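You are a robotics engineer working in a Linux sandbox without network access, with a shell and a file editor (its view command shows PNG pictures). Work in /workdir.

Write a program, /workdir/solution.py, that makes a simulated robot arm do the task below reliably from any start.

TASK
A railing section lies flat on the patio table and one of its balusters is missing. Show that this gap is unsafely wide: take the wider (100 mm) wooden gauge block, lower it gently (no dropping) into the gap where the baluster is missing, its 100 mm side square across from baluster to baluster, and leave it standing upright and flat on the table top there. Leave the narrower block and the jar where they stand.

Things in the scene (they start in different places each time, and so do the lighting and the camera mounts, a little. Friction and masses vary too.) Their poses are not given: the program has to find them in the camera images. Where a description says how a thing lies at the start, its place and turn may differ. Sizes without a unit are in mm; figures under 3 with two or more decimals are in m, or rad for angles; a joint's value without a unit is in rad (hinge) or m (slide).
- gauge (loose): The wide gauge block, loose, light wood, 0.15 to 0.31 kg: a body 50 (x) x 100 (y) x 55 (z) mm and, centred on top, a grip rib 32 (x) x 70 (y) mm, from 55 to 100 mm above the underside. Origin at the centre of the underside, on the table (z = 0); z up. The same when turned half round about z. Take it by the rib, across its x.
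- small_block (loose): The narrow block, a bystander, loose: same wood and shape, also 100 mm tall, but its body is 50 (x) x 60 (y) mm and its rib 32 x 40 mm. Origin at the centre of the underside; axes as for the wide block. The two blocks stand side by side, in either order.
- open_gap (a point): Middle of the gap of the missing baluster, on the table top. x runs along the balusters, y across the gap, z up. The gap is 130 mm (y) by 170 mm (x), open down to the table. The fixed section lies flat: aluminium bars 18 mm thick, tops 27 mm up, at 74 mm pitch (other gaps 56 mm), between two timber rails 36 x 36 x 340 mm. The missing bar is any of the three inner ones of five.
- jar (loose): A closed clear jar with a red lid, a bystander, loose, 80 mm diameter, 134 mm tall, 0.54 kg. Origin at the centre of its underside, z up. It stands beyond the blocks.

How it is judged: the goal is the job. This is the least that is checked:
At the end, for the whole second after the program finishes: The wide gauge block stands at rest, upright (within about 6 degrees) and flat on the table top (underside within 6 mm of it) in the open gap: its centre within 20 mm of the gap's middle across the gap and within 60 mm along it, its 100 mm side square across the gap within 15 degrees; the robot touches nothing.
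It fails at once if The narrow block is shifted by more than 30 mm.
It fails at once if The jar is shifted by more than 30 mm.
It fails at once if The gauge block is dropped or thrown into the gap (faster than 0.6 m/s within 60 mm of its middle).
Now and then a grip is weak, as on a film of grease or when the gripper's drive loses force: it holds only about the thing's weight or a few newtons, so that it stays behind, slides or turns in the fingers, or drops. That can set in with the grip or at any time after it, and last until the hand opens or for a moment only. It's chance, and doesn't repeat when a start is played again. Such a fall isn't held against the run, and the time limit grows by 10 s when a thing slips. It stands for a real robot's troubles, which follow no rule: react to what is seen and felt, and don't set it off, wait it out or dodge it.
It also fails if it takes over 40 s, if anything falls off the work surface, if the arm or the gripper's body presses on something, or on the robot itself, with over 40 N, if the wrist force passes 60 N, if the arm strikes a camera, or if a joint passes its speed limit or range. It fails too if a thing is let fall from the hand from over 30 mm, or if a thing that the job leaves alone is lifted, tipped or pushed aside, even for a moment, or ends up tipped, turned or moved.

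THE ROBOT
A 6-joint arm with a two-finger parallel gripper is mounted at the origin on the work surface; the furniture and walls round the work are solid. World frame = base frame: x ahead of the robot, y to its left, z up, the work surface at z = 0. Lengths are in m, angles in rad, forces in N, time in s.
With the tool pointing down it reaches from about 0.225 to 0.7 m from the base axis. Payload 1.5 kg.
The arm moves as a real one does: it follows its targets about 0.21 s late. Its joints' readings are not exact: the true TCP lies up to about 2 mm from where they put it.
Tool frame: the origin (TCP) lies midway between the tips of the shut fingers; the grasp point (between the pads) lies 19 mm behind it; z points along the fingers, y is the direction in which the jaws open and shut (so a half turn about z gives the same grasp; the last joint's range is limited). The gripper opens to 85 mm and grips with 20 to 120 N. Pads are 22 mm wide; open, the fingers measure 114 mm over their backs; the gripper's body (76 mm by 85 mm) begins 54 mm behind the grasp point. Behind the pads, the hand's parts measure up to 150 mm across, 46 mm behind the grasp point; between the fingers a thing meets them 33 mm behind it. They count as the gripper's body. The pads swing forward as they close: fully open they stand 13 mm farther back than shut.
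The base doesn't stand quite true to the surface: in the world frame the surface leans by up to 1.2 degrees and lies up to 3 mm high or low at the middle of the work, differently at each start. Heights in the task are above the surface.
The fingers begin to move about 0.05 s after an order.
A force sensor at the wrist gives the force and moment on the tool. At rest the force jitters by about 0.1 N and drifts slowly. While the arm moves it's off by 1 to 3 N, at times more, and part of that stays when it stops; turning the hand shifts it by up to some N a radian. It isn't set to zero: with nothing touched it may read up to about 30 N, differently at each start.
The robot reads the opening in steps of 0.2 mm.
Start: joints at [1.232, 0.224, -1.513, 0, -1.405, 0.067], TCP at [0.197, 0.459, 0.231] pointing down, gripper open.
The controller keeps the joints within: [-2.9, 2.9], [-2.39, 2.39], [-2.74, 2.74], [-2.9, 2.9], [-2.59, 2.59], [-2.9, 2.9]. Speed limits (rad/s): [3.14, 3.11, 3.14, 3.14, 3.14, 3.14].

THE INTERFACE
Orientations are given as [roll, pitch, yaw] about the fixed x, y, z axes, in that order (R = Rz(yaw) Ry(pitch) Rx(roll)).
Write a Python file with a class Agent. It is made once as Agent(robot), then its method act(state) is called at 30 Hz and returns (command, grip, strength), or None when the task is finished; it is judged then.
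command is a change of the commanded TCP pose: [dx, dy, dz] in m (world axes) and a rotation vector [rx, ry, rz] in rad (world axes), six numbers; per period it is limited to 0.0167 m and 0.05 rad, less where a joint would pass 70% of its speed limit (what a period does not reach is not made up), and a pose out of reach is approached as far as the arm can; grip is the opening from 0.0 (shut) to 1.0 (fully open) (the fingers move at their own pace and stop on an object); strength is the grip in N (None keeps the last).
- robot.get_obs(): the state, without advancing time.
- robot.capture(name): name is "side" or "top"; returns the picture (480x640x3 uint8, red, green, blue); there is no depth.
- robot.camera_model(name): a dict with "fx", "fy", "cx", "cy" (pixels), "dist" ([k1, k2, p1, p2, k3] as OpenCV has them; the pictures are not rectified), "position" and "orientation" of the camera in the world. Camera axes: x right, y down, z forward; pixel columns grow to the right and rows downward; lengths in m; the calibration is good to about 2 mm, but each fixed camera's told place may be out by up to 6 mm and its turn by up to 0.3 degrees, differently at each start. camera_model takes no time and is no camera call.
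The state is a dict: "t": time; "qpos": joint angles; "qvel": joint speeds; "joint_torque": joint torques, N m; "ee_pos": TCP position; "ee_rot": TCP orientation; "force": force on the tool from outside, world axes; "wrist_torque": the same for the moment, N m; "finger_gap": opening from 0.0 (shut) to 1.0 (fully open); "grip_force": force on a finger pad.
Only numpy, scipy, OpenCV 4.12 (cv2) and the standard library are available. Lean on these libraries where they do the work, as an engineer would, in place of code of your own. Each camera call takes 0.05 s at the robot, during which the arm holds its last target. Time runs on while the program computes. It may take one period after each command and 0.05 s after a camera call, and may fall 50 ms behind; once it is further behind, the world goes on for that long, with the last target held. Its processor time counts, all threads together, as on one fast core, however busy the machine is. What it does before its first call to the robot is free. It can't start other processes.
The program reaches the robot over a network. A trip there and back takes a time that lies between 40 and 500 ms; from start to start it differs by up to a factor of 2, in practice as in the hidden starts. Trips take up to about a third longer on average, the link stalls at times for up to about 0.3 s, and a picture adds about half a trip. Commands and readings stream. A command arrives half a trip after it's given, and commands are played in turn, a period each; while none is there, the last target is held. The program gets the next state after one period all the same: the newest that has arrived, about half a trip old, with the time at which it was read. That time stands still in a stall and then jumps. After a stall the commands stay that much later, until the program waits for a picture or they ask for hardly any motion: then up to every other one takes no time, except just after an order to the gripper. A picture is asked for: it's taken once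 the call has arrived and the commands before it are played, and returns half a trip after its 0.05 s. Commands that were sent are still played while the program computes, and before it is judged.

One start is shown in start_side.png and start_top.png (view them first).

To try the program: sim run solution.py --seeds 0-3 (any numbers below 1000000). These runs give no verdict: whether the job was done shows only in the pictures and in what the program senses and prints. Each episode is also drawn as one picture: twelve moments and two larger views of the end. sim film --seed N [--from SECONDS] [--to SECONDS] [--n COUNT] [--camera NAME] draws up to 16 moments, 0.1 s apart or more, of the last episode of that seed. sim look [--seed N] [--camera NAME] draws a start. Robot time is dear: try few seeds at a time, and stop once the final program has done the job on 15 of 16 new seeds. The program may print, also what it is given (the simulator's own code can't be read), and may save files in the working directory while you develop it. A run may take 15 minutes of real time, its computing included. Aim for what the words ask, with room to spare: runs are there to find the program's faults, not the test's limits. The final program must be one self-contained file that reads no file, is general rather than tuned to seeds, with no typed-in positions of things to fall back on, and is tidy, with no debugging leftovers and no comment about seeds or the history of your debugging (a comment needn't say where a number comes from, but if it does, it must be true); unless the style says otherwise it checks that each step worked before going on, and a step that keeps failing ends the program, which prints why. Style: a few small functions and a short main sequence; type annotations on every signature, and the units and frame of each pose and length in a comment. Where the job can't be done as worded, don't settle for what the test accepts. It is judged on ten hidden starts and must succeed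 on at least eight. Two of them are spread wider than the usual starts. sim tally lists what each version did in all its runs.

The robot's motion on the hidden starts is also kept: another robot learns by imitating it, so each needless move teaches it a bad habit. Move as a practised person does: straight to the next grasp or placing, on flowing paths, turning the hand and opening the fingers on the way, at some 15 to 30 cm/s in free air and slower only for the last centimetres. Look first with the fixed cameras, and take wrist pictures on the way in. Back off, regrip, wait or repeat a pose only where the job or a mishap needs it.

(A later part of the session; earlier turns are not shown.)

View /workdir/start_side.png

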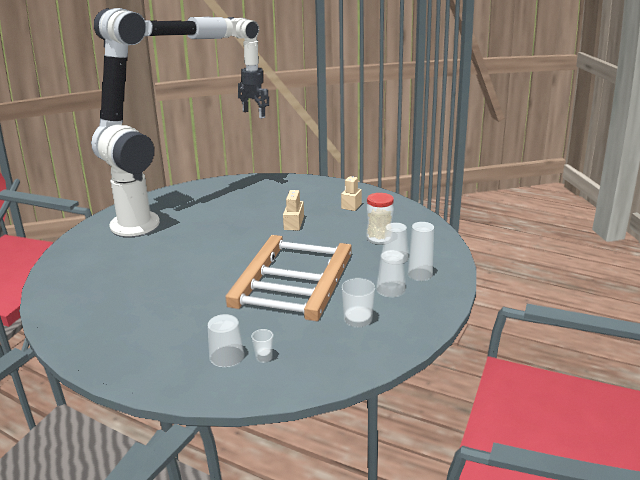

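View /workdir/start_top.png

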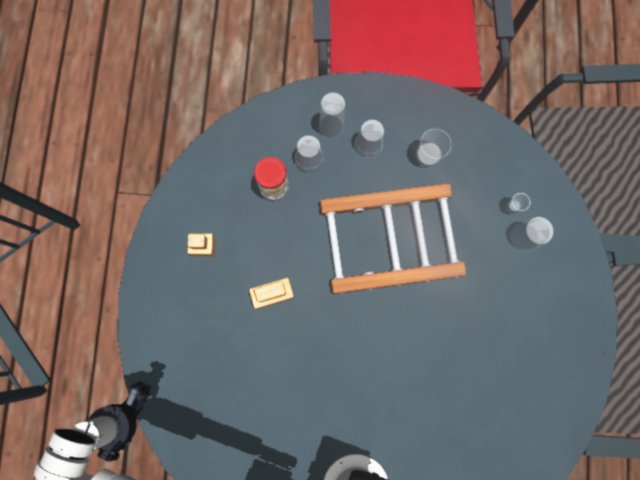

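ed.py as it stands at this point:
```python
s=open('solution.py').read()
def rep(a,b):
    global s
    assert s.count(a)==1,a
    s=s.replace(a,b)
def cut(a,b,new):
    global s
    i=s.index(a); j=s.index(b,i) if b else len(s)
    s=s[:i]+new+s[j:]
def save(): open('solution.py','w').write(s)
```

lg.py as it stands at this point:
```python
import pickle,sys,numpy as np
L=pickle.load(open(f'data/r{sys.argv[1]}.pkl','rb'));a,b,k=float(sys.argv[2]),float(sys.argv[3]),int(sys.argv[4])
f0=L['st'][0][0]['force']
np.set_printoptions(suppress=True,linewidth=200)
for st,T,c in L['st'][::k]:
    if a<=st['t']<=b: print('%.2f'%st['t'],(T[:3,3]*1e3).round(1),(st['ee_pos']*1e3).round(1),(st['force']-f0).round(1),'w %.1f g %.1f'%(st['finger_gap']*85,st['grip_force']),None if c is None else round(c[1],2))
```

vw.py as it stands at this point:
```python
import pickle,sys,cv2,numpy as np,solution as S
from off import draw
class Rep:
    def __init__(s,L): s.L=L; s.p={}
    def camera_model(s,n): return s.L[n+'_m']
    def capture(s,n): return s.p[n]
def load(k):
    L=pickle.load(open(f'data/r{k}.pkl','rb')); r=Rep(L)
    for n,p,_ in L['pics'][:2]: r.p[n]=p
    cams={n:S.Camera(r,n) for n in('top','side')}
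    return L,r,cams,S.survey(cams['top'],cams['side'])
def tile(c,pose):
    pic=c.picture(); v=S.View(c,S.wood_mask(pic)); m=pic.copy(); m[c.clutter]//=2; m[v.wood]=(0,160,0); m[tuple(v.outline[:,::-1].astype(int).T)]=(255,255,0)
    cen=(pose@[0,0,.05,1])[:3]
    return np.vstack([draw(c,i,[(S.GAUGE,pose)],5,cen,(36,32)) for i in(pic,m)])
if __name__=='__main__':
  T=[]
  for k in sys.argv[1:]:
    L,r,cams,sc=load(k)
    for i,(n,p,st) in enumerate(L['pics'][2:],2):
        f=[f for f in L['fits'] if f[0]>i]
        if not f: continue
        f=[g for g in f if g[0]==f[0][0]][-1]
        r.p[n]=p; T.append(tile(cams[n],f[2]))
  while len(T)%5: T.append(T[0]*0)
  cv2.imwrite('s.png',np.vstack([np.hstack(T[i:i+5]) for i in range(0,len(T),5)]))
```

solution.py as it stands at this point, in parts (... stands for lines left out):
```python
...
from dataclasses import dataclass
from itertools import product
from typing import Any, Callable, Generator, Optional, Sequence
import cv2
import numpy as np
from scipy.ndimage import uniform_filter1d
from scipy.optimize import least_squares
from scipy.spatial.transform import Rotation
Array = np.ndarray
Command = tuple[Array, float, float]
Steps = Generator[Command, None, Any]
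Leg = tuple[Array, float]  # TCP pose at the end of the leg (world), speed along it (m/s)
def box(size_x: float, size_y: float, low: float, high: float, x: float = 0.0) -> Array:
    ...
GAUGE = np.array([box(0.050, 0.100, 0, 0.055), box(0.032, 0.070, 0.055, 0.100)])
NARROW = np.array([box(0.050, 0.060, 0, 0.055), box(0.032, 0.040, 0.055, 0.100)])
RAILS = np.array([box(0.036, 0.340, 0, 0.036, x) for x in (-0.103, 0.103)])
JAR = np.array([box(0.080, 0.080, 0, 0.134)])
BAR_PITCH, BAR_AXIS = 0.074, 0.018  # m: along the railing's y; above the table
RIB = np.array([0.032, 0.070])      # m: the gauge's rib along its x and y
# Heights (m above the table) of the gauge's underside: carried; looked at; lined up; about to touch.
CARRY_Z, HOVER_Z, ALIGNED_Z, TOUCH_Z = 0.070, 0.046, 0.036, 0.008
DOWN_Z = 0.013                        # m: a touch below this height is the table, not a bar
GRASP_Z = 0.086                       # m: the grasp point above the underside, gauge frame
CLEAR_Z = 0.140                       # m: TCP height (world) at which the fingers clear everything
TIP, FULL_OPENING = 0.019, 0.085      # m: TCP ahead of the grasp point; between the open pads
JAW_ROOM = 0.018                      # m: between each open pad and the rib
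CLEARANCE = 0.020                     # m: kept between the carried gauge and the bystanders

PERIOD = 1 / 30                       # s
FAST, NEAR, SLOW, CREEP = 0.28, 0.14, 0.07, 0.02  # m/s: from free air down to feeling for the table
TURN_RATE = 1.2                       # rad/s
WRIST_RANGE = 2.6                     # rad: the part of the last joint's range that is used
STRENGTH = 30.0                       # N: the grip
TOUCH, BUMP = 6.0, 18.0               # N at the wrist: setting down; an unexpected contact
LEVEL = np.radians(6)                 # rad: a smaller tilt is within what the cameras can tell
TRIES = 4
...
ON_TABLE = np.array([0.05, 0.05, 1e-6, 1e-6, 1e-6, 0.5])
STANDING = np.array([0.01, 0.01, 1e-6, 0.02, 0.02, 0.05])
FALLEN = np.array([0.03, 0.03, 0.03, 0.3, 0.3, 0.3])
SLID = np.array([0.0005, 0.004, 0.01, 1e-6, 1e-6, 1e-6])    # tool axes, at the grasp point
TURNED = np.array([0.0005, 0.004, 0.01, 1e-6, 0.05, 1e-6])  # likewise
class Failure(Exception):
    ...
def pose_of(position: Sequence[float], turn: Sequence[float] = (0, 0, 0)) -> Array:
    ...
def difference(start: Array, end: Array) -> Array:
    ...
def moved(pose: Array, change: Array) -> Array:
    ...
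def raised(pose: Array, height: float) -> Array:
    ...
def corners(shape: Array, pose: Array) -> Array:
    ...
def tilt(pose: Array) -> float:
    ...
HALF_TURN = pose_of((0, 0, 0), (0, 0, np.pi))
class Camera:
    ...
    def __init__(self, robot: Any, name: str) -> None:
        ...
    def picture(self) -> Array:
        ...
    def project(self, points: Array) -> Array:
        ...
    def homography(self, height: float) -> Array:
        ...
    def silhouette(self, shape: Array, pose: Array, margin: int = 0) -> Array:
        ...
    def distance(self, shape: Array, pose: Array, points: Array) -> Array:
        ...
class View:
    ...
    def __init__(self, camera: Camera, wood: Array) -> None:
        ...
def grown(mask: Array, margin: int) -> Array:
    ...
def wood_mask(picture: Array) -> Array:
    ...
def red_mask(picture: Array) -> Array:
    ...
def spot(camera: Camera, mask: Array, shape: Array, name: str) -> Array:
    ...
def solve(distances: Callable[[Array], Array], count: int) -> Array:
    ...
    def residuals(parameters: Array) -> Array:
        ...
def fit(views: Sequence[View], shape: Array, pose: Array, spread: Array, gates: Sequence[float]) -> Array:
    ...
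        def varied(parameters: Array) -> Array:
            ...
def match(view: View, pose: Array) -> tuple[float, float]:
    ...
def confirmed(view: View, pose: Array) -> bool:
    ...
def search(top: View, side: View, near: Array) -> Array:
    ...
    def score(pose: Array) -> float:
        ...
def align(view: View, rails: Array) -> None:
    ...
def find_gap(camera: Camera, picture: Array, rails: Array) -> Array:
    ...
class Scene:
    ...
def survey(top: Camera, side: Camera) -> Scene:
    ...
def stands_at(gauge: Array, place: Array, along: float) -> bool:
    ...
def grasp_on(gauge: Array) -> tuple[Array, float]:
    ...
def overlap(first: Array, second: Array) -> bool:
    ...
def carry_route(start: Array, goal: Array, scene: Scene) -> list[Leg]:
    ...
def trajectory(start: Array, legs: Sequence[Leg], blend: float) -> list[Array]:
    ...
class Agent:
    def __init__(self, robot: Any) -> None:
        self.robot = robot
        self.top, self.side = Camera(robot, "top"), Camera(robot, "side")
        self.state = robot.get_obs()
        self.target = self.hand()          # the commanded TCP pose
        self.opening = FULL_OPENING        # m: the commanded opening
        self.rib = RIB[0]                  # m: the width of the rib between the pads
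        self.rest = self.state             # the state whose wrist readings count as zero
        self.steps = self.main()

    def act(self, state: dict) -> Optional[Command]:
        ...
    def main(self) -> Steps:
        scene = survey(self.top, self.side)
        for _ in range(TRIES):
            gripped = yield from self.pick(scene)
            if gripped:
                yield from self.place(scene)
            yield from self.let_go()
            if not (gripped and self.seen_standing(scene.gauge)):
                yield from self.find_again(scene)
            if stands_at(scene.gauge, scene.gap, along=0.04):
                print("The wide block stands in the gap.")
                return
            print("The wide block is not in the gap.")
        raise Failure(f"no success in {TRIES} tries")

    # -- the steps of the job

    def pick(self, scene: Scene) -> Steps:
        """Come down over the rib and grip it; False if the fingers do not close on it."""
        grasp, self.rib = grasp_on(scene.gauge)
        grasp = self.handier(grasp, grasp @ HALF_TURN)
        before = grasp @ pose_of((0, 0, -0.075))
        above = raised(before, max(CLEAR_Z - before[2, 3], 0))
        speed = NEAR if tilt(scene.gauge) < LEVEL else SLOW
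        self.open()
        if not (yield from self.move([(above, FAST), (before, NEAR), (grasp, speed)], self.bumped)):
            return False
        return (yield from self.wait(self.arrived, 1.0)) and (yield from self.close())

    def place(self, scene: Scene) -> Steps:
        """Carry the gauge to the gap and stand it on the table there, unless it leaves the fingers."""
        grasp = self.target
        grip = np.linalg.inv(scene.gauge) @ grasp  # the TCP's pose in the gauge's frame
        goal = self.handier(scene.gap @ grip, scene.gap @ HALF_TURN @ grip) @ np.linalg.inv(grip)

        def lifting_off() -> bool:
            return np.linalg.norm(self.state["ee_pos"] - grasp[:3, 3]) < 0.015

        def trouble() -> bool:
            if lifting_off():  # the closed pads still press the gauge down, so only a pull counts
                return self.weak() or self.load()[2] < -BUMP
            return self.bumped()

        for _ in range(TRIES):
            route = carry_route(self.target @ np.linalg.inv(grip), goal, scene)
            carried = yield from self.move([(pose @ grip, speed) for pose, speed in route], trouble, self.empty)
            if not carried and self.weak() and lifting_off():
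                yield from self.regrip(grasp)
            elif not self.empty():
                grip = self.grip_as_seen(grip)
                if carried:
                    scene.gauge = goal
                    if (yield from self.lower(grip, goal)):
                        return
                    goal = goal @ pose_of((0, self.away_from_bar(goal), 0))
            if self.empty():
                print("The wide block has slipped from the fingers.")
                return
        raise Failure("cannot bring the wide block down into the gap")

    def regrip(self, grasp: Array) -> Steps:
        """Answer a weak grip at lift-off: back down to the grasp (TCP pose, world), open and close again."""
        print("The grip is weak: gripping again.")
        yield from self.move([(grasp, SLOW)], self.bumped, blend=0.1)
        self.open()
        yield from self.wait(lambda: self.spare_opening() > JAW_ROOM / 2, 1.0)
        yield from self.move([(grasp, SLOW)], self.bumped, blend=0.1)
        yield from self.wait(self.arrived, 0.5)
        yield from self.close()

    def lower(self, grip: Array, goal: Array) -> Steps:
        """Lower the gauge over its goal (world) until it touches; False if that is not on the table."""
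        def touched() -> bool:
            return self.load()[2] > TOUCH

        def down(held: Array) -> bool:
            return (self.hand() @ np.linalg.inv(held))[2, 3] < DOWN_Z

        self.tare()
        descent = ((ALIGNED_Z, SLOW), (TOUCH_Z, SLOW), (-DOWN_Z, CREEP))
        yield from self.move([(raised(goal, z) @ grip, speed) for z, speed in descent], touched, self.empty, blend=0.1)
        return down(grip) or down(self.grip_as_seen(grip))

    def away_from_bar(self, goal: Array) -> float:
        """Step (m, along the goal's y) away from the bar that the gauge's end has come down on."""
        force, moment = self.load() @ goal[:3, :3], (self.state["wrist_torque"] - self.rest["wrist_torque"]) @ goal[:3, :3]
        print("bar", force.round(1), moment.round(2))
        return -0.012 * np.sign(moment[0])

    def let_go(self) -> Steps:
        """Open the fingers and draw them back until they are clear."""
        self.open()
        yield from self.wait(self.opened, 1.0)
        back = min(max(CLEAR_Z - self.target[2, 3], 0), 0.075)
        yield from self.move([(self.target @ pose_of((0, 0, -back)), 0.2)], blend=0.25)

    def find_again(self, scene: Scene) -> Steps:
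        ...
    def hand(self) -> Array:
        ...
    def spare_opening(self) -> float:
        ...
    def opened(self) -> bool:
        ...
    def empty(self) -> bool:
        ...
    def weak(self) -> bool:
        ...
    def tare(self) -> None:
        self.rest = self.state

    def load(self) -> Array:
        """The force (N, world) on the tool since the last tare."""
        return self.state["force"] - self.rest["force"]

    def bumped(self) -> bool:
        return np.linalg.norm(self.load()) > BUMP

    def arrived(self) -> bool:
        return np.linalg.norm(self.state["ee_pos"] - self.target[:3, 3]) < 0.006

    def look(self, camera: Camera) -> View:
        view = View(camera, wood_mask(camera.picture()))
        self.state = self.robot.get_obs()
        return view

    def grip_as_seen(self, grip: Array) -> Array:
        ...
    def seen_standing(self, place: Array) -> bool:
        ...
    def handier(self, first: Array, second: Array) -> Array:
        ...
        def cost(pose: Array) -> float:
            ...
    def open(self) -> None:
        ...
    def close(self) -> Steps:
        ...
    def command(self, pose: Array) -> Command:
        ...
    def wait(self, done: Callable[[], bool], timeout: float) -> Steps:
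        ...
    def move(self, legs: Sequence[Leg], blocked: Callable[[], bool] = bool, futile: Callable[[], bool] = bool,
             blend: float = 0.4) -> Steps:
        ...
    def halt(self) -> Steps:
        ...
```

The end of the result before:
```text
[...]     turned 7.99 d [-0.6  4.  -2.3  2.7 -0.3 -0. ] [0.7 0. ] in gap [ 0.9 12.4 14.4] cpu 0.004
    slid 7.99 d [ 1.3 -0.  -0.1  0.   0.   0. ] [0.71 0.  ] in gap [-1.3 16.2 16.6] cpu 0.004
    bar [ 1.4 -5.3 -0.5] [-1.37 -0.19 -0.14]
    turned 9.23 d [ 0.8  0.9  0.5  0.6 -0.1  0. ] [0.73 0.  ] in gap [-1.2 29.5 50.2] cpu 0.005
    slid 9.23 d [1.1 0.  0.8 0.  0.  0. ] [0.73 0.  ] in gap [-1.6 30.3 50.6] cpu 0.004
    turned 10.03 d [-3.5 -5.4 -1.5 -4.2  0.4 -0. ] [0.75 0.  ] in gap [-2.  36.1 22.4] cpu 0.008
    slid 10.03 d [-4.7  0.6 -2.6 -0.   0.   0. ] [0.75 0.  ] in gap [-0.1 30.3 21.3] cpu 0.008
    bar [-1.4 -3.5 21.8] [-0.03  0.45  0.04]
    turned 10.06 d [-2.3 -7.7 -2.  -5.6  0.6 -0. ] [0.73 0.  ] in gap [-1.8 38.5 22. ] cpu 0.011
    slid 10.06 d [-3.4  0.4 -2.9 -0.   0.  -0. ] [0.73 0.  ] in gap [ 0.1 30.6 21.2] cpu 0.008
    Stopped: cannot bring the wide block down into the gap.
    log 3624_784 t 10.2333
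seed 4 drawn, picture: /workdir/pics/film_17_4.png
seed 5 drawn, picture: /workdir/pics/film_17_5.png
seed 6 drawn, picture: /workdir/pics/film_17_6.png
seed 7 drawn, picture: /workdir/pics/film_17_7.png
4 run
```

```bash
cd /workdir; python3 - <<'E'
from ed import *
cut("        def lifting_off","    def regrip",'''        for _ in range(TRIES):
            carried = yield from self.carry(grip, goal, scene)
            if not carried and self.weak() and self.near(grasp, LIFT_OFF):
                yield from self.regrip(grasp)
            elif not self.empty():
                grip = self.grip_as_seen(grip)
                if carried:
                    scene.gauge = goal
                    if (yield from self.lower(grip, goal)):
                        return
                    print("The wide block has met a bar: stepping the way it was pushed.")
                    goal = goal @ pose_of((0, SIDESTEP * np.sign(self.load() @ goal[:3, 1]), 0))
            if self.empty():
                print("The wide block has slipped from the fingers.")
                return
        raise Failure("cannot bring the wide block down into the gap")

    def carry(self, grip: Array, goal: Array, scene: Scene) -> Steps:
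        """Lift the gauge and bring it over its goal (world); False on a weak grip at lift-off, a bump or a loss."""
        start = self.target

        def trouble() -> bool:
            if self.near(start, LIFT_OFF):  # the gauge is still pressed down, so only a pull counts
                return self.weak() or self.load()[2] < -BUMP
            return self.bumped()

        route = carry_route(start @ np.linalg.inv(grip), goal, scene)
        return (yield from self.move([(pose @ grip, speed) for pose, speed in route], trouble, self.empty))

''')
cut("    def away_from_bar","    def let_go","")
rep("return self.load()[2] > TOUCH","return np.linalg.norm(self.load()) > TOUCH")
rep("self.rest = self.state             # the state whose wrist readings count as zero",'self.zero = self.state["force"]    # N, world: the wrist reading that counts as no force')
rep("        self.rest = self.state\n",'        self.zero = self.state["force"]\n')
rep('self.rest["force"]','self.zero')
rep('''    def arrived(self) -> bool:
        return np.linalg.norm(self.state["ee_pos"] - self.target[:3, 3]) < 0.006
''','''    def near(self, pose: Array, distance: float) -> bool:
        """Whether the TCP is within a distance (m) of a pose (world)."""
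        return np.linalg.norm(self.state["ee_pos"] - pose[:3, 3]) < distance

    def arrived(self) -> bool:
        return self.near(self.target, 0.006)
''')
rep("CLEARANCE = 0.020 ","LIFT_OFF = 0.015                      # m: the first part of a lift\nSIDESTEP = 0.014                      # m: across the gap, away from a bar that was met\nCLEARANCE = 0.020 ")
save()
E
python3 lg.py 3624_784 3 5.6 2
cat > inj_drop.py <<'E'
def HOOK(s,st,c):
    if c is None or 'gap' not in LOG: return c
    if not hasattr(s,'n'): s.n=0; s.d=DS[int(abs(LOG['top_m']['position'][0])*1e4)%len(DS)]
    if s.n==0 and st['grip_force']>20 and np.linalg.norm(st['ee_pos'][:2]-LOG['gap'][:2,3])<s.d: s.n=1; print('inject drop at',s.d,now())
    if 0<s.n<5: s.n+=1; return c[0],0.6,c[2]
    return c
E
(cat solution.py tail.py inj_drop.py; echo "DS=[0.27,0.12,0.08,0.2,0.16]") > dev.py; sim run dev.py --seeds 0-4
```

```text
3.04 [584.  158.1  67.4] [583.8 160.3 111.6] [ 0.5 -0.1  0.6] w 67.9 g 0.0 0.8
3.11 [584.  158.1  67. ] [585.6 160.3 103.3] [ 1.  -1.2  0.1] w 67.9 g 0.0 0.8
3.17 [584.  158.1  67. ] [585.3 159.8  93.9] [ 0.8 -0.7 -0.1] w 67.9 g 0.0 0.8
3.24 [584.  158.1  67. ] [584.6 159.3  85.2] [ 0.  -0.8 -0.4] w 67.9 g 0.0 0.8
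3.31 [584.  158.1  67. ] [584.2 159.   78.4] [ 0.  -0.5 -0.4] w 67.9 g 0.0 0.8
3.38 [584.  158.1  67. ] [584.1 158.8  73.8] [ 0.1 -0.4  0.4] w 67.9 g 0.0 0.8
3.43 [584.  158.1  67. ] [584.1 158.7  71.4] [-0.2 -0.  -0.1] w 67.9 g 0.0 0.0
3.51 [584.  158.1  67. ] [584.2 158.6  69.7] [-0.1 -0.4  0. ] w 67.9 g 0.0 0.0
3.58 [584.  158.1  67. ] [584.3 158.6  69. ] [-0.5  0.1 -0.2] w 59.8 g 0.0 0.0
3.64 [584.  158.1  67. ] [584.3 158.5  68.6] [-0.3  0.1 -0.2] w 50.1 g 0.0 0.0
3.71 [584.  158.1  67. ] [584.3 158.5  68.3] [-0.  -0.4  0. ] w 40.0 g 0.0 0.0
3.77 [584.  158.1  67. ] [584.5 158.5  68.3] [2.1 0.2 1.1] w 31.5 g 29.8 0.0
3.84 [584.  158.1  67.7] [584.5 158.4  68.3] [-0.2 -0.5  7.9] w 31.5 g 31.1 0.0
3.90 [584.  158.1  70.3] [584.5 158.5  68.2] [-0.3 -0.5  7.7] w 31.5 g 31.1 0.0
3.97 [584.  158.1  75. ] [584.4 158.4  68.1] [-0.1 -0.4 -0.9] w 31.5 g 29.8 0.0
4.03 [584.4 158.4  68.1] [584.4 158.4  68.1] [-0.  -0.2 -0.8] w 31.7 g 11.1 0.0
4.11 [584.1 158.2  67.4] [584.3 158.4  68.1] [-0.1 -0.  -1. ] w 31.7 g 8.5 0.0
4.17 [584.  158.1  67. ] [584.3 158.4  68.1] [ 0.4 -0.1 -0.4] w 31.7 g 8.3 0.0
4.23 [584.  158.1  67. ] [584.  158.3  68.1] [ 0.2 -0.1 -0.2] w 31.7 g 8.3 0.8
4.31 [584.  158.1  67. ] [584.  158.3  68.1] [ 0.4 -0.3 -0.1] w 31.7 g 8.3 0.8
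4.38 [584.  158.1  67. ] [584.  158.3  68.1] [ 0.  -0.4  0.1] w 37.6 g 0.0 0.8
4.44 [584.  158.1  67. ] [584.  158.3  68.1] [-0.  -0.4 -0.3] w 47.3 g 0.0 0.8
4.50 [584.  158.1  67. ] [584.  158.3  68.1] [-0.2 -0.2 -0.2] w 56.0 g 0.0 0.8
4.58 [584.  158.1  67. ] [584.  158.3  68.1] [-0.  -0.2  0. ] w 66.7 g 0.0 0.0
4.64 [584.  158.1  67. ] [584.  158.3  68.1] [-0.3 -0.3 -0.1] w 67.9 g 0.0 0.0
4.71 [584.  158.1  67. ] [584.  158.3  68.1] [-0.1 -0.4 -0. ] w 62.2 g 0.0 0.0
4.78 [584.  158.1  67. ] [584.  158.3  68.1] [-0.1 -0.3 -0.1] w 52.5 g 0.0 0.0
4.84 [584.  158.1  67. ] [584.  158.3  68.1] [-0.2 -0.2 -0.2] w 42.5 g 0.0 0.0
4.91 [584.  158.1  67. ] [584.  158.2  68.1] [ 0.4 -2.8  1.3] w 32.4 g 0.9 0.0
4.97 [584.  158.1  67.2] [584.1 158.3  68.2] [ 0.8 -0.4  5.3] w 31.5 g 31.0 0.0
5.04 [584.  158.1  68.7] [584.1 158.3  68.2] [ 0.9 -0.3  5.6] w 31.5 g 31.0 0.0
5.11 [584.  158.1  72.4] [584.1 158.3  68.2] [ 0.9 -0.3  5.5] w 31.5 g 31.0 0.0
5.17 [584.  158.1  78.1] [584.1 158.3  68.2] [ 0.8 -0.4  5.6] w 31.5 g 31.0 0.0
5.23 [584.  158.1  85.8] [584.1 158.3  68.2] [ 0.7 -0.3  5.6] w 31.5 g 31.0 0.0
5.30 [584.  158.1  95. ] [584.1 158.3  68.2] [ 0.9 -0.3  5.6] w 31.5 g 31.0 0.0
5.38 [584.  158.1 104.3] [582.8 157.9  68.7] [ 0.5 -0.7 -3. ] w 31.5 g 30.0 0.0
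5.44 [584.  158.1 113.7] [580.5 157.2  71.7] [-0.4 -0.1 -3.6] w 31.5 g 30.0 0.0
5.51 [583.4 157.1 122.3] [580.8 157.2  78.9] [-0.6  0.4 -2.1] w 31.5 g 30.0 0.0
5.58 [581.4 153.6 129. ] [582.3 157.7  88.8] [ 0.2  0.3 -3.3] w 31.5 g 30.0 0.0
seed 0: ran (26.42 s, 2.54 s of it while the program computed)
  peaks (forces smoothed over 0.04 s; joint_speed as a share of its limit): {'wrist_N': 38.83, 'joint_speed': 0.53}
  printed:
    gauge [0.584 0.209] gap [ 0.557 -0.111]
    inject drop at 0.08 5.43
    The wide block has slipped from the fingers.
    stand 6.61 d [0. 0. 0. 0. 0. 0.] [0. 0.] in gap [  36.7 -318.4   -0. ] cpu 0.001
    search 8.46 in gap [14.1 11.4  1.1] up [-0.31 -0.01  0.95] yaw -4.0 [0.92 0.   0.8  0.  ] cpu 0.45
    The wide block is not in the gap.
    search 13.61 in gap [14.6 11.4  1.1] up [-0.31 -0.01  0.95] yaw -3.7 [0.92 0.   0.78 0.  ] cpu 0.44
    The wide block is not in the gap.
    search 18.68 in gap [15.2 11.5  1.2] up [-0.31 -0.01  0.95] yaw -3.6 [0.91 0.   0.78 0.  ] cpu 0.46
    The wide block is not in the gap.
    search 23.96 in gap [15.7 11.8  1.2] up [-0.31 -0.    0.95] yaw -3.4 [0.92 0.   0.77 0.  ] cpu 0.49
    The wide block is not in the gap.
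    Stopped: no success in 4 tries.
    log 3742_869 t 23.9917
seed 1: ran (18.87 s, 1.38 s of it while the program computed)
  peaks (forces smoothed over 0.04 s; joint_speed as a share of its limit): {'wrist_N': 17.32, 'joint_speed': 0.31}
  printed:
    gauge [0.509 0.308] gap [ 0.564 -0.085]
    inject drop at 0.27 4.51
    The wide block has slipped from the fingers.
    stand 5.55 d [ -8.5 -39.4  -0.1   0.6   0.4  -1.6] [0.26 0.51] in gap [ -0.  360.4  -0.1] cpu 0.007
    search 7.32 in gap [  2.5 211.8  -0. ] up [-0. -0.  1.] yaw 0.9 [0.98 0.   0.79 0.  ] cpu 0.42
    The wide block is not in the gap.
    turned 12.53 d [-3.7 -1.5  1.3 -0.6 -0.1 -0. ] [0.84 0.  ] in gap [-2.3 -0.5 52.2] cpu 0.008
    slid 12.53 d [-4.  -0.6  1.1 -0.   0.   0. ] [0.84 0.  ] in gap [-2.5  0.5 52. ] cpu 0.008
    stand 14.68 d [-0.1 -4.2  0.  -0.6  1.4  1.8] [0.85 0.  ] in gap [-0.8 -4.1  0. ] cpu 0.003
    The wide block stands in the gap.
    done at 14.68 narrow/jar check:
    search 16.55 in gap [-0.3 -1.1 -0. ] up [-0.  0.  1.] yaw -0.6 [0.98 0.   0.85 0.  ] cpu 0.49
    narrow moved [ 0.  -0.   0.2]
    log 3955_925 t 16.5833
seed 2: ran (21.32 s, 1.34 s of it while the program computed)
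  peaks (forces smoothed over 0.04 s; joint_speed as a share of its limit): {'wrist_N': 30.02, 'joint_speed': 0.67}
  printed:
    gauge [0.532 0.413] gap [0.544 0.039]
    inject drop at 0.27 4.54
    The wide block has slipped from the fingers.
    stand 5.58 d [-1.2 15.5 -0.  -0.3  0.4  1.2] [0.14 0.07] in gap [  77.5 -381.3   -0. ] cpu 0.011
    search 7.3 in gap [  66.8 -198.3   35.4] up [-0.99  0.   -0.11] yaw 12.1 [0.98 0.   0.96 0.  ] cpu 0.47
    The wide block is not in the gap.
    turned 14.56 d [-9.9  6.1  5.6  1.5  9.2 -0.1] [0.64 0.  ] in gap [10.4 -8.8 50.4] cpu 0.006
    stand 16.6 d [ 1.3  7.   0.  -0.6 -0.9  2.5] [0.81 0.  ] in gap [-0.1 -7.1  0. ] cpu 0.006
    The wide block stands in the gap.
    done at 16.6 narrow/jar check:
    search 18.93 in gap [-3.2 -5.9 -0. ] up [-0.  0.  1.] yaw -0.4 [0.96 0.   0.82 0.  ] cpu 0.43
    narrow moved [ 6.3 -5.7 -2.8]
    log 3550_647 t 18.9583
seed 3: ran (19.47 s, 1.38 s of it while the program computed)
  peaks (forces smoothed over 0.04 s; joint_speed as a share of its limit): {'wrist_N': 14.7, 'joint_speed': 0.28}
  printed:
    gauge [0.467 0.245] gap [ 0.583 -0.011]
    inject drop at 0.08 4.98
    The wide block has slipped from the fingers.
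    stand 6.14 d [ -0.2 -52.8  -0.1   0.5   0.5  -1.5] [0.03 0.67] in gap [-109.5  206.1   -0.1] cpu 0.008
    search 8.11 in gap [  2.8 -10.8  -0. ] up [-0.  0.  1.] yaw -18.0 [0.91 0.   0.79 0.  ] cpu 0.45
    The wide block is not in the gap.
    turned 13.05 d [ 2.8 -4.1  3.5 -2.9 -0.1 -0. ] [0.82 0.  ] in gap [ 2.2 -4.5 52.6] cpu 0.004
    slid 13.05 d [ 1.9  0.3  2.6 -0.   0.   0. ] [0.79 0.  ] in gap [ 1.5 -0.1 51.6] cpu 0.004
    stand 14.93 d [-0.1 -1.4  0.  -0.1 -0.1  1.6] [0.85 0.  ] in gap [-0.2 -1.4  0. ] cpu 0.004
    The wide block stands in the gap.
    done at 14.93 narrow/jar check:
    search 17.16 in gap [-0.9 -0.4 -0. ] up [-0.  0.  1.] yaw 0.1 [0.89 0.   0.84 0.  ] cpu 0.49
    narrow moved [0. 0. 0.]
    log 3482_753 t 17.1917
seed 4: ran (20.23 s, 1.48 s of it while the program computed)
  peaks (forces smoothed over 0.04 s; joint_speed as a share of its limit): {'wrist_N': 19.32, 'joint_speed': 0.41}
  printed:
    gauge [0.587 0.143] gap [ 0.516 -0.122]
    inject drop at 0.2 5.09
    The wide block has slipped from the fingers.
    stand 6.69 d [0. 0. 0. 0. 0. 0.] [0. 1.] in gap [ -25.3 -273.4   -0. ] cpu 0.0
    search 8.54 in gap [  4.9 -83.6  22.6] up [0.02 0.47 0.88] yaw -0.7 [0.92 0.   0.89 0.  ] cpu 0.54
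    The wide block is not in the gap.
    turned 14.01 d [-7.6 -0.   0.7 -0.7  0.1 -0. ] [0.67 0.  ] in gap [ 6.4  0.7 51.2] cpu 0.007
    slid 14.01 d [-8.   1.3  0.2 -0.   0.   0. ] [0.68 0.  ] in gap [ 7.1 -0.5 50.7] cpu 0.008
    stand 16.2 d [ 0.3 -2.3  0.  -0.7 -0.1  1.5] [0.9 0. ] in gap [-0.7  2.2  0. ] cpu 0.003
    The wide block stands in the gap.
    done at 16.2 narrow/jar check:
    search 17.95 in gap [-9.8  3.2  2.3] up [-0.26  0.01  0.96] yaw -0.3 [0.9  0.   0.88 0.  ] cpu 0.48
    narrow moved [-0.  -0.  -0.2]
    log 3913_939 t 17.9833
seed 0 drawn, picture: /workdir/pics/film_22_0.png
seed 1 drawn, picture: /workdir/pics/film_22_1.png
seed 2 drawn, picture: /workdir/pics/film_22_2.png
seed 3 drawn, picture: /workdir/pics/film_22_3.png
seed 4 drawn, picture: /workdir/pics/film_22_4.png
5 run
```

```bash
cd /workdir; python3 lg.py 3742_869 9.5 12 2;python3 vw.py 3913_939 3550_647; cp s.png t.png; python3 vw.py 3742_869; sim film --seed 2 --from 4.4 --to 17 --n 16
```

View /workdir/s.png

View /workdir/t.png

```text
9.57 [296.  -60.2 195. ] [274.8 -54.3 200.6] [-0.1  0.  -0.1] w 67.9 g 0.0 0.8
9.64 [310.6 -64.1 191.1] [274.7 -54.3 200.6] [ 0.  -0.1 -0. ] w 67.9 g 0.0 0.8
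9.70 [327.7 -68.7 186.4] [274.8 -54.3 200.6] [-0.5  0.   0.4] w 67.9 g 0.0 0.8
9.78 [345.1 -73.4 181.6] [277.8 -54.6 199. ] [-0.7  0.2  0.6] w 67.9 g 0.0 0.8
9.84 [362.6 -78.  176.8] [284.2 -55.6 196.1] [-0.9  0.6  0.6] w 67.9 g 0.0 0.8
9.90 [380.  -82.7 172.1] [292.7 -57.4 193.5] [-1.8  0.9 -0.4] w 67.9 g 0.0 0.8
9.97 [397.4 -87.3 167.3] [307.1 -60.7 189.8] [-2.3  1.  -0.2] w 67.9 g 0.0 0.8
10.04 [414.9 -92.  162.5] [321.8 -64.4 185.8] [-0.4  1.4 -0.4] w 67.9 g 0.0 0.8
10.11 [432.3 -96.6 157.8] [337.7 -68.4 181.5] [ 0.1 -0.4 -0.3] w 67.9 g 0.0 0.8
10.18 [ 449.7 -101.3  153. ] [354.3 -72.8 176.9] [-0.8  1.3  0.1] w 67.9 g 0.0 0.8
10.24 [ 466.3 -105.7  148.1] [371.2 -77.5 172.3] [-2.1  1.7  0.7] w 67.9 g 0.0 0.8
10.31 [ 480.  -109.3  142.9] [388.4 -82.3 167.7] [-0.5 -0.8  0. ] w 67.9 g 0.0 0.8
10.38 [ 490.1 -112.   137.9] [405.7 -87.1 163. ] [-0.3 -0.5 -0.6] w 67.9 g 0.0 0.8
10.44 [ 496.6 -113.6  132.8] [423.  -91.6 158.2] [-0.8  1.8  0.2] w 67.9 g 0.0 0.8
10.51 [ 499.8 -114.3  128. ] [439.9 -96.  153.4] [ 0.2 -0.9  0.6] w 67.9 g 0.0 0.8
10.57 [ 501.3 -114.5  123.4] [453.6 -99.6 149. ] [ 0.2 -0.7  0.3] w 67.9 g 0.0 0.8
10.64 [ 502.8 -114.7  119. ] [ 468.5 -103.5  143.1] [ 0.9 -1.9  0. ] w 67.9 g 0.0 0.8
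10.70 [ 504.2 -114.8  114.5] [ 477.7 -106.   138.5] [ 1.4 -0.6  1.2] w 67.9 g 0.0 0.8
10.78 [ 505.7 -115.   110.1] [ 486.2 -108.2  132.7] [-0.7 -0.8  0.4] w 67.9 g 0.0 0.8
10.83 [ 507.1 -115.2  105.6] [ 490.7 -109.3  128.4] [-0.4 -0.4 -0.4] w 67.9 g 0.0 0.8
10.91 [ 508.5 -115.4  101.2] [ 495.4 -110.7  123.6] [ 0.8 -0.4 -0.3] w 67.9 g 0.0 0.8
10.97 [ 510.  -115.5   96.8] [ 498.8 -111.9  119.6] [ 0.1 -0.4  0. ] w 67.9 g 0.0 0.8
11.04 [ 511.4 -115.7   92.3] [ 501.3 -112.8  115.4] [ 0.2 -0.3  0.2] w 67.9 g 0.0 0.8
11.11 [ 512.9 -115.9   87.9] [ 503.5 -113.5  111.1] [-0.4 -0.6 -0.4] w 67.9 g 0.0 0.8
11.18 [ 514.3 -116.    83.5] [ 505.3 -114.1  106.7] [-1.1  0.3 -0.4] w 67.9 g 0.0 0.8
11.24 [ 515.7 -116.2   79. ] [ 507.  -114.5  102.3] [-0.4  0.4 -0.2] w 67.9 g 0.0 0.8
11.30 [ 517.2 -116.4   74.6] [ 508.4 -114.8   98.4] [-0.8 -0.4  0.3] w 67.9 g 0.0 0.8
11.37 [ 518.4 -116.5   70.8] [ 510.  -115.1   94. ] [-0.6 -0.2 -0. ] w 67.9 g 0.0 0.8
11.44 [ 519.4 -116.7   67.8] [ 511.7 -115.4   89. ] [-0.2 -0.5 -1. ] w 67.9 g 0.0 0.8
11.51 [ 520.  -116.7   65.9] [ 513.2 -115.6   84.5] [-0.1  0.1 -0.8] w 67.9 g 0.0 0.8
11.57 [ 515.1 -116.    83.4] [ 517.7 -116.4   83.3] [-1.4  3.2 22.2] w 67.9 g 11.2 0.8
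11.64 [ 514.6 -115.9   85.1] [ 523.6 -117.5   82.9] [ 0.2  4.8 33.5] w 68.1 g 16.0 0.8
11.71 [ 513.  -115.7   90. ] [ 528.1 -118.3   82.2] [ 2.8  6.8 39.6] w 68.1 g 19.6 0.8
11.78 [ 510.1 -115.4   98.6] [ 529.9 -118.6   82. ] [ 2.9  6.9 35.9] w 68.1 g 17.7 0.8
11.83 [ 506.3 -114.9  110.3] [ 529.4 -118.5   82.4] [ 2.1  5.1 21.1] w 68.1 g 10.7 0.8
11.91 [ 502.5 -114.5  122. ] [ 525.  -117.8   83.5] [0.8 2.1 7.9] w 67.9 g 3.7 0.8
11.97 [ 499.7 -114.1  130.6] [ 520.1 -116.9   84.9] [ 0.2 -0.5 -1. ] w 67.9 g 0.0 0.8
picture: /workdir/pics/part_0_2.png
```

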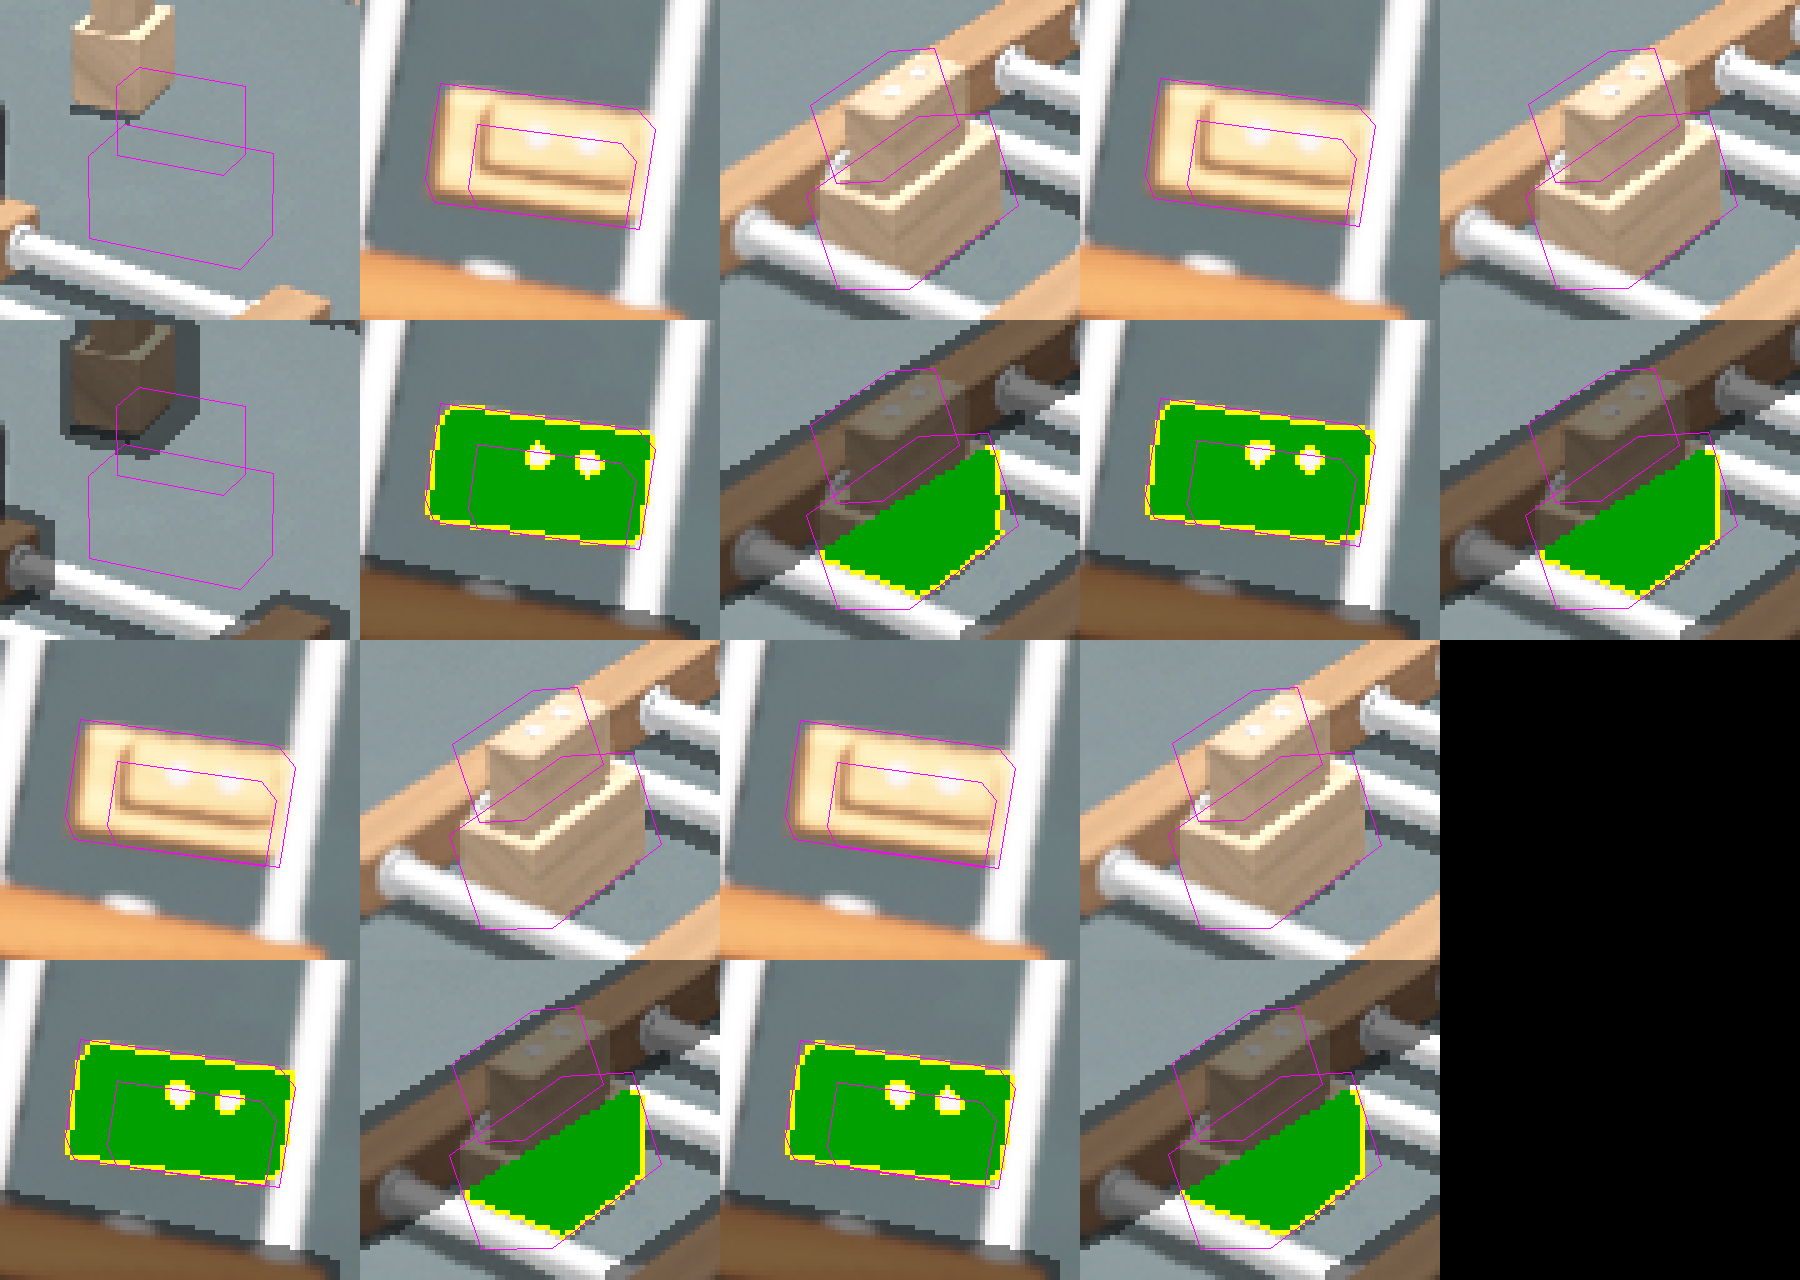

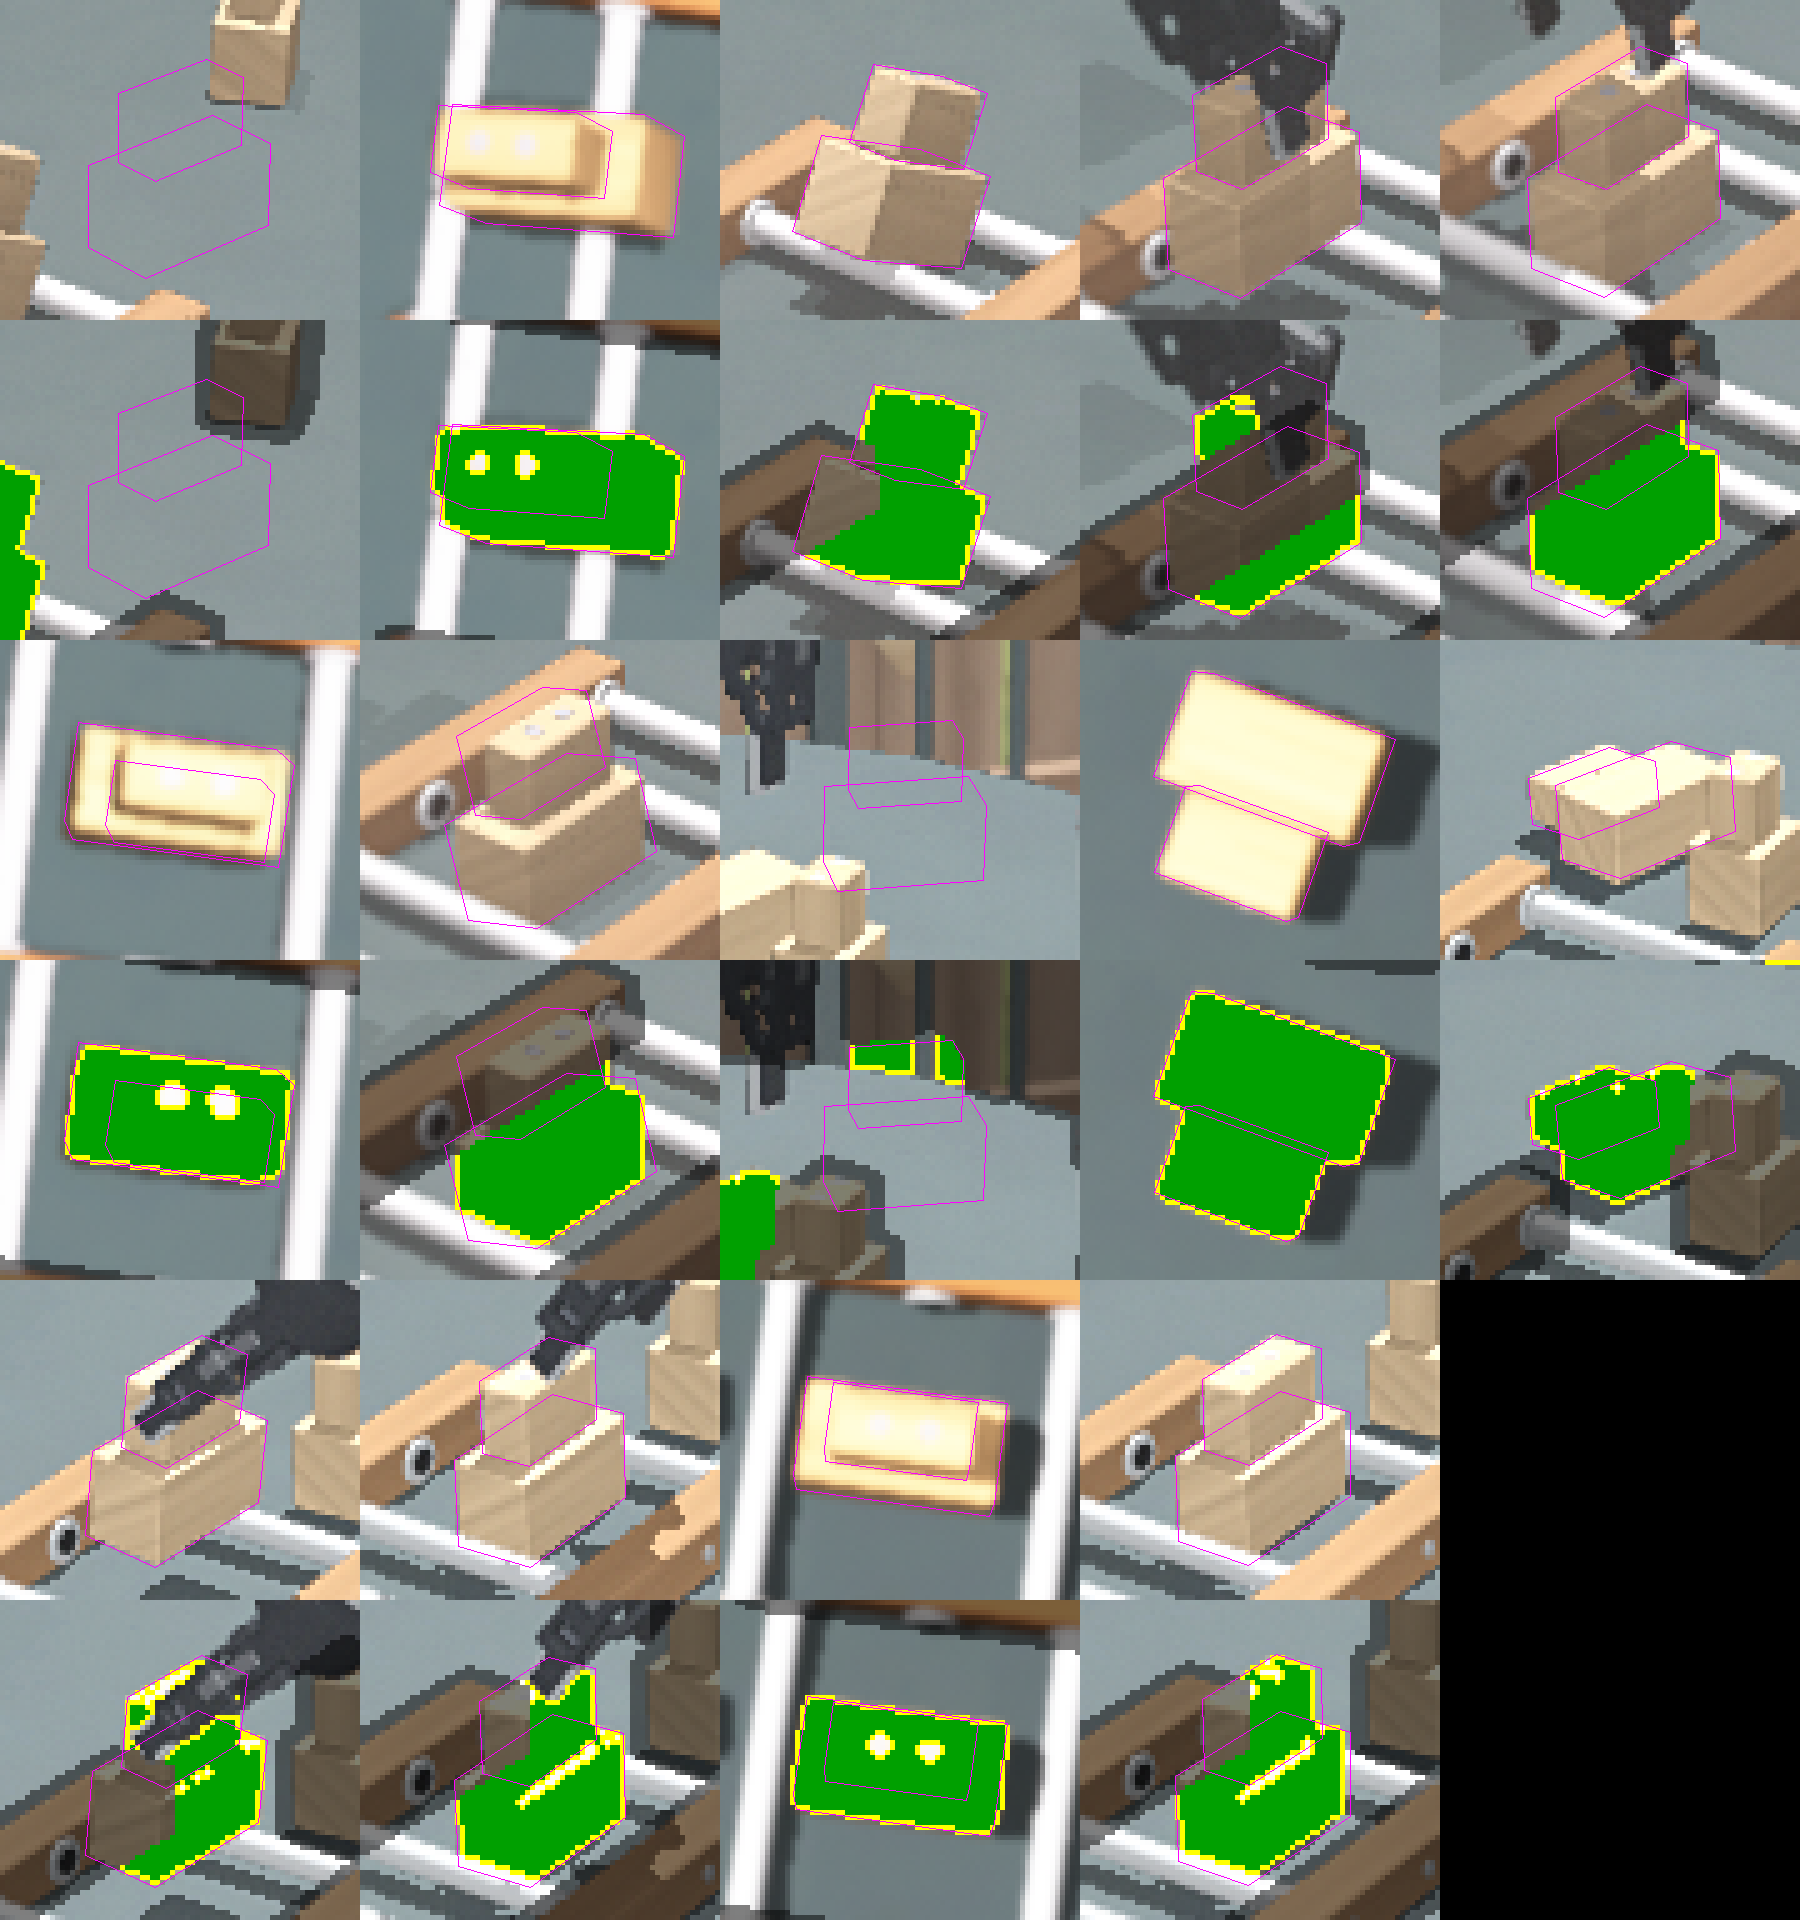

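```bash
cd /workdir; cat > rat.py <<'E'
import glob,numpy as np,cv2,solution as S
from vw import *
np.set_printoptions(precision=2)
for f in sorted(glob.glob('data/r*.pkl')):
    k=f[6:-4]; L,r,cams,sc=load(k); out=k
    for n,c in cams.items():
        p=c.picture().astype(float); ra=p[...,1]/np.maximum(p[...,0],1); w=S.wood_mask(c.picture()); core=~S.grown(~w,1)
        rail=core&c.clutter&(c.silhouette(np.array([S.box(.26,.6,0,.036)]),sc.gap))&~c.silhouette(S.NARROW,sc.bystanders[0][1],4)&~c.silhouette(S.JAR,sc.bystanders[1][1],8)
        g=core&c.silhouette(S.GAUGE,sc.gauge)&~c.clutter
        out+=f' {n} rail {np.percentile(ra[rail],[10,50,90,99])} blk {np.percentile(ra[g],[1,10,50])}'
    print(out)
E
python3 rat.py
```

```text
3482_753 top rail [0.68 0.71 0.73 0.74] blk [0.78 0.79 0.95] side rail [0.76 0.8  0.81 0.82] blk [0.85 0.86 0.87]
3506_662 top rail [0.65 0.69 0.72 0.74] blk [0.78 0.81 0.94] side rail [0.73 0.8  0.81 0.92] blk [0.84 0.85 0.86]
3550_647 top rail [0.7  0.75 0.77 0.78] blk [0.75 0.76 0.88] side rail [0.77 0.82 0.83 0.84] blk [0.85 0.88 0.89]
3624_784 top rail [0.65 0.66 0.68 0.71] blk [0.75 0.78 0.86] side rail [0.75 0.81 0.83 0.87] blk [0.86 0.86 0.88]
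3742_869 top rail [0.68 0.71 0.74 0.76] blk [0.75 0.75 0.91] side rail [0.76 0.8  0.82 0.82] blk [0.84 0.85 0.86]
3772_660 top rail [0.7  0.73 0.76 0.77] blk [0.77 0.78 0.94] side rail [0.76 0.81 0.82 0.83] blk [0.84 0.85 0.86]
3913_939 top rail [0.71 0.78 0.82 0.85] blk [0.77 0.79 0.96] side rail [0.78 0.81 0.82 0.82] blk [0.84 0.85 0.86]
3955_925 top rail [0.64 0.68 0.71 0.75] blk [0.76 0.77 0.92] side rail [0.73 0.77 0.78 0.79] blk [0.85 0.87 0.88]
```

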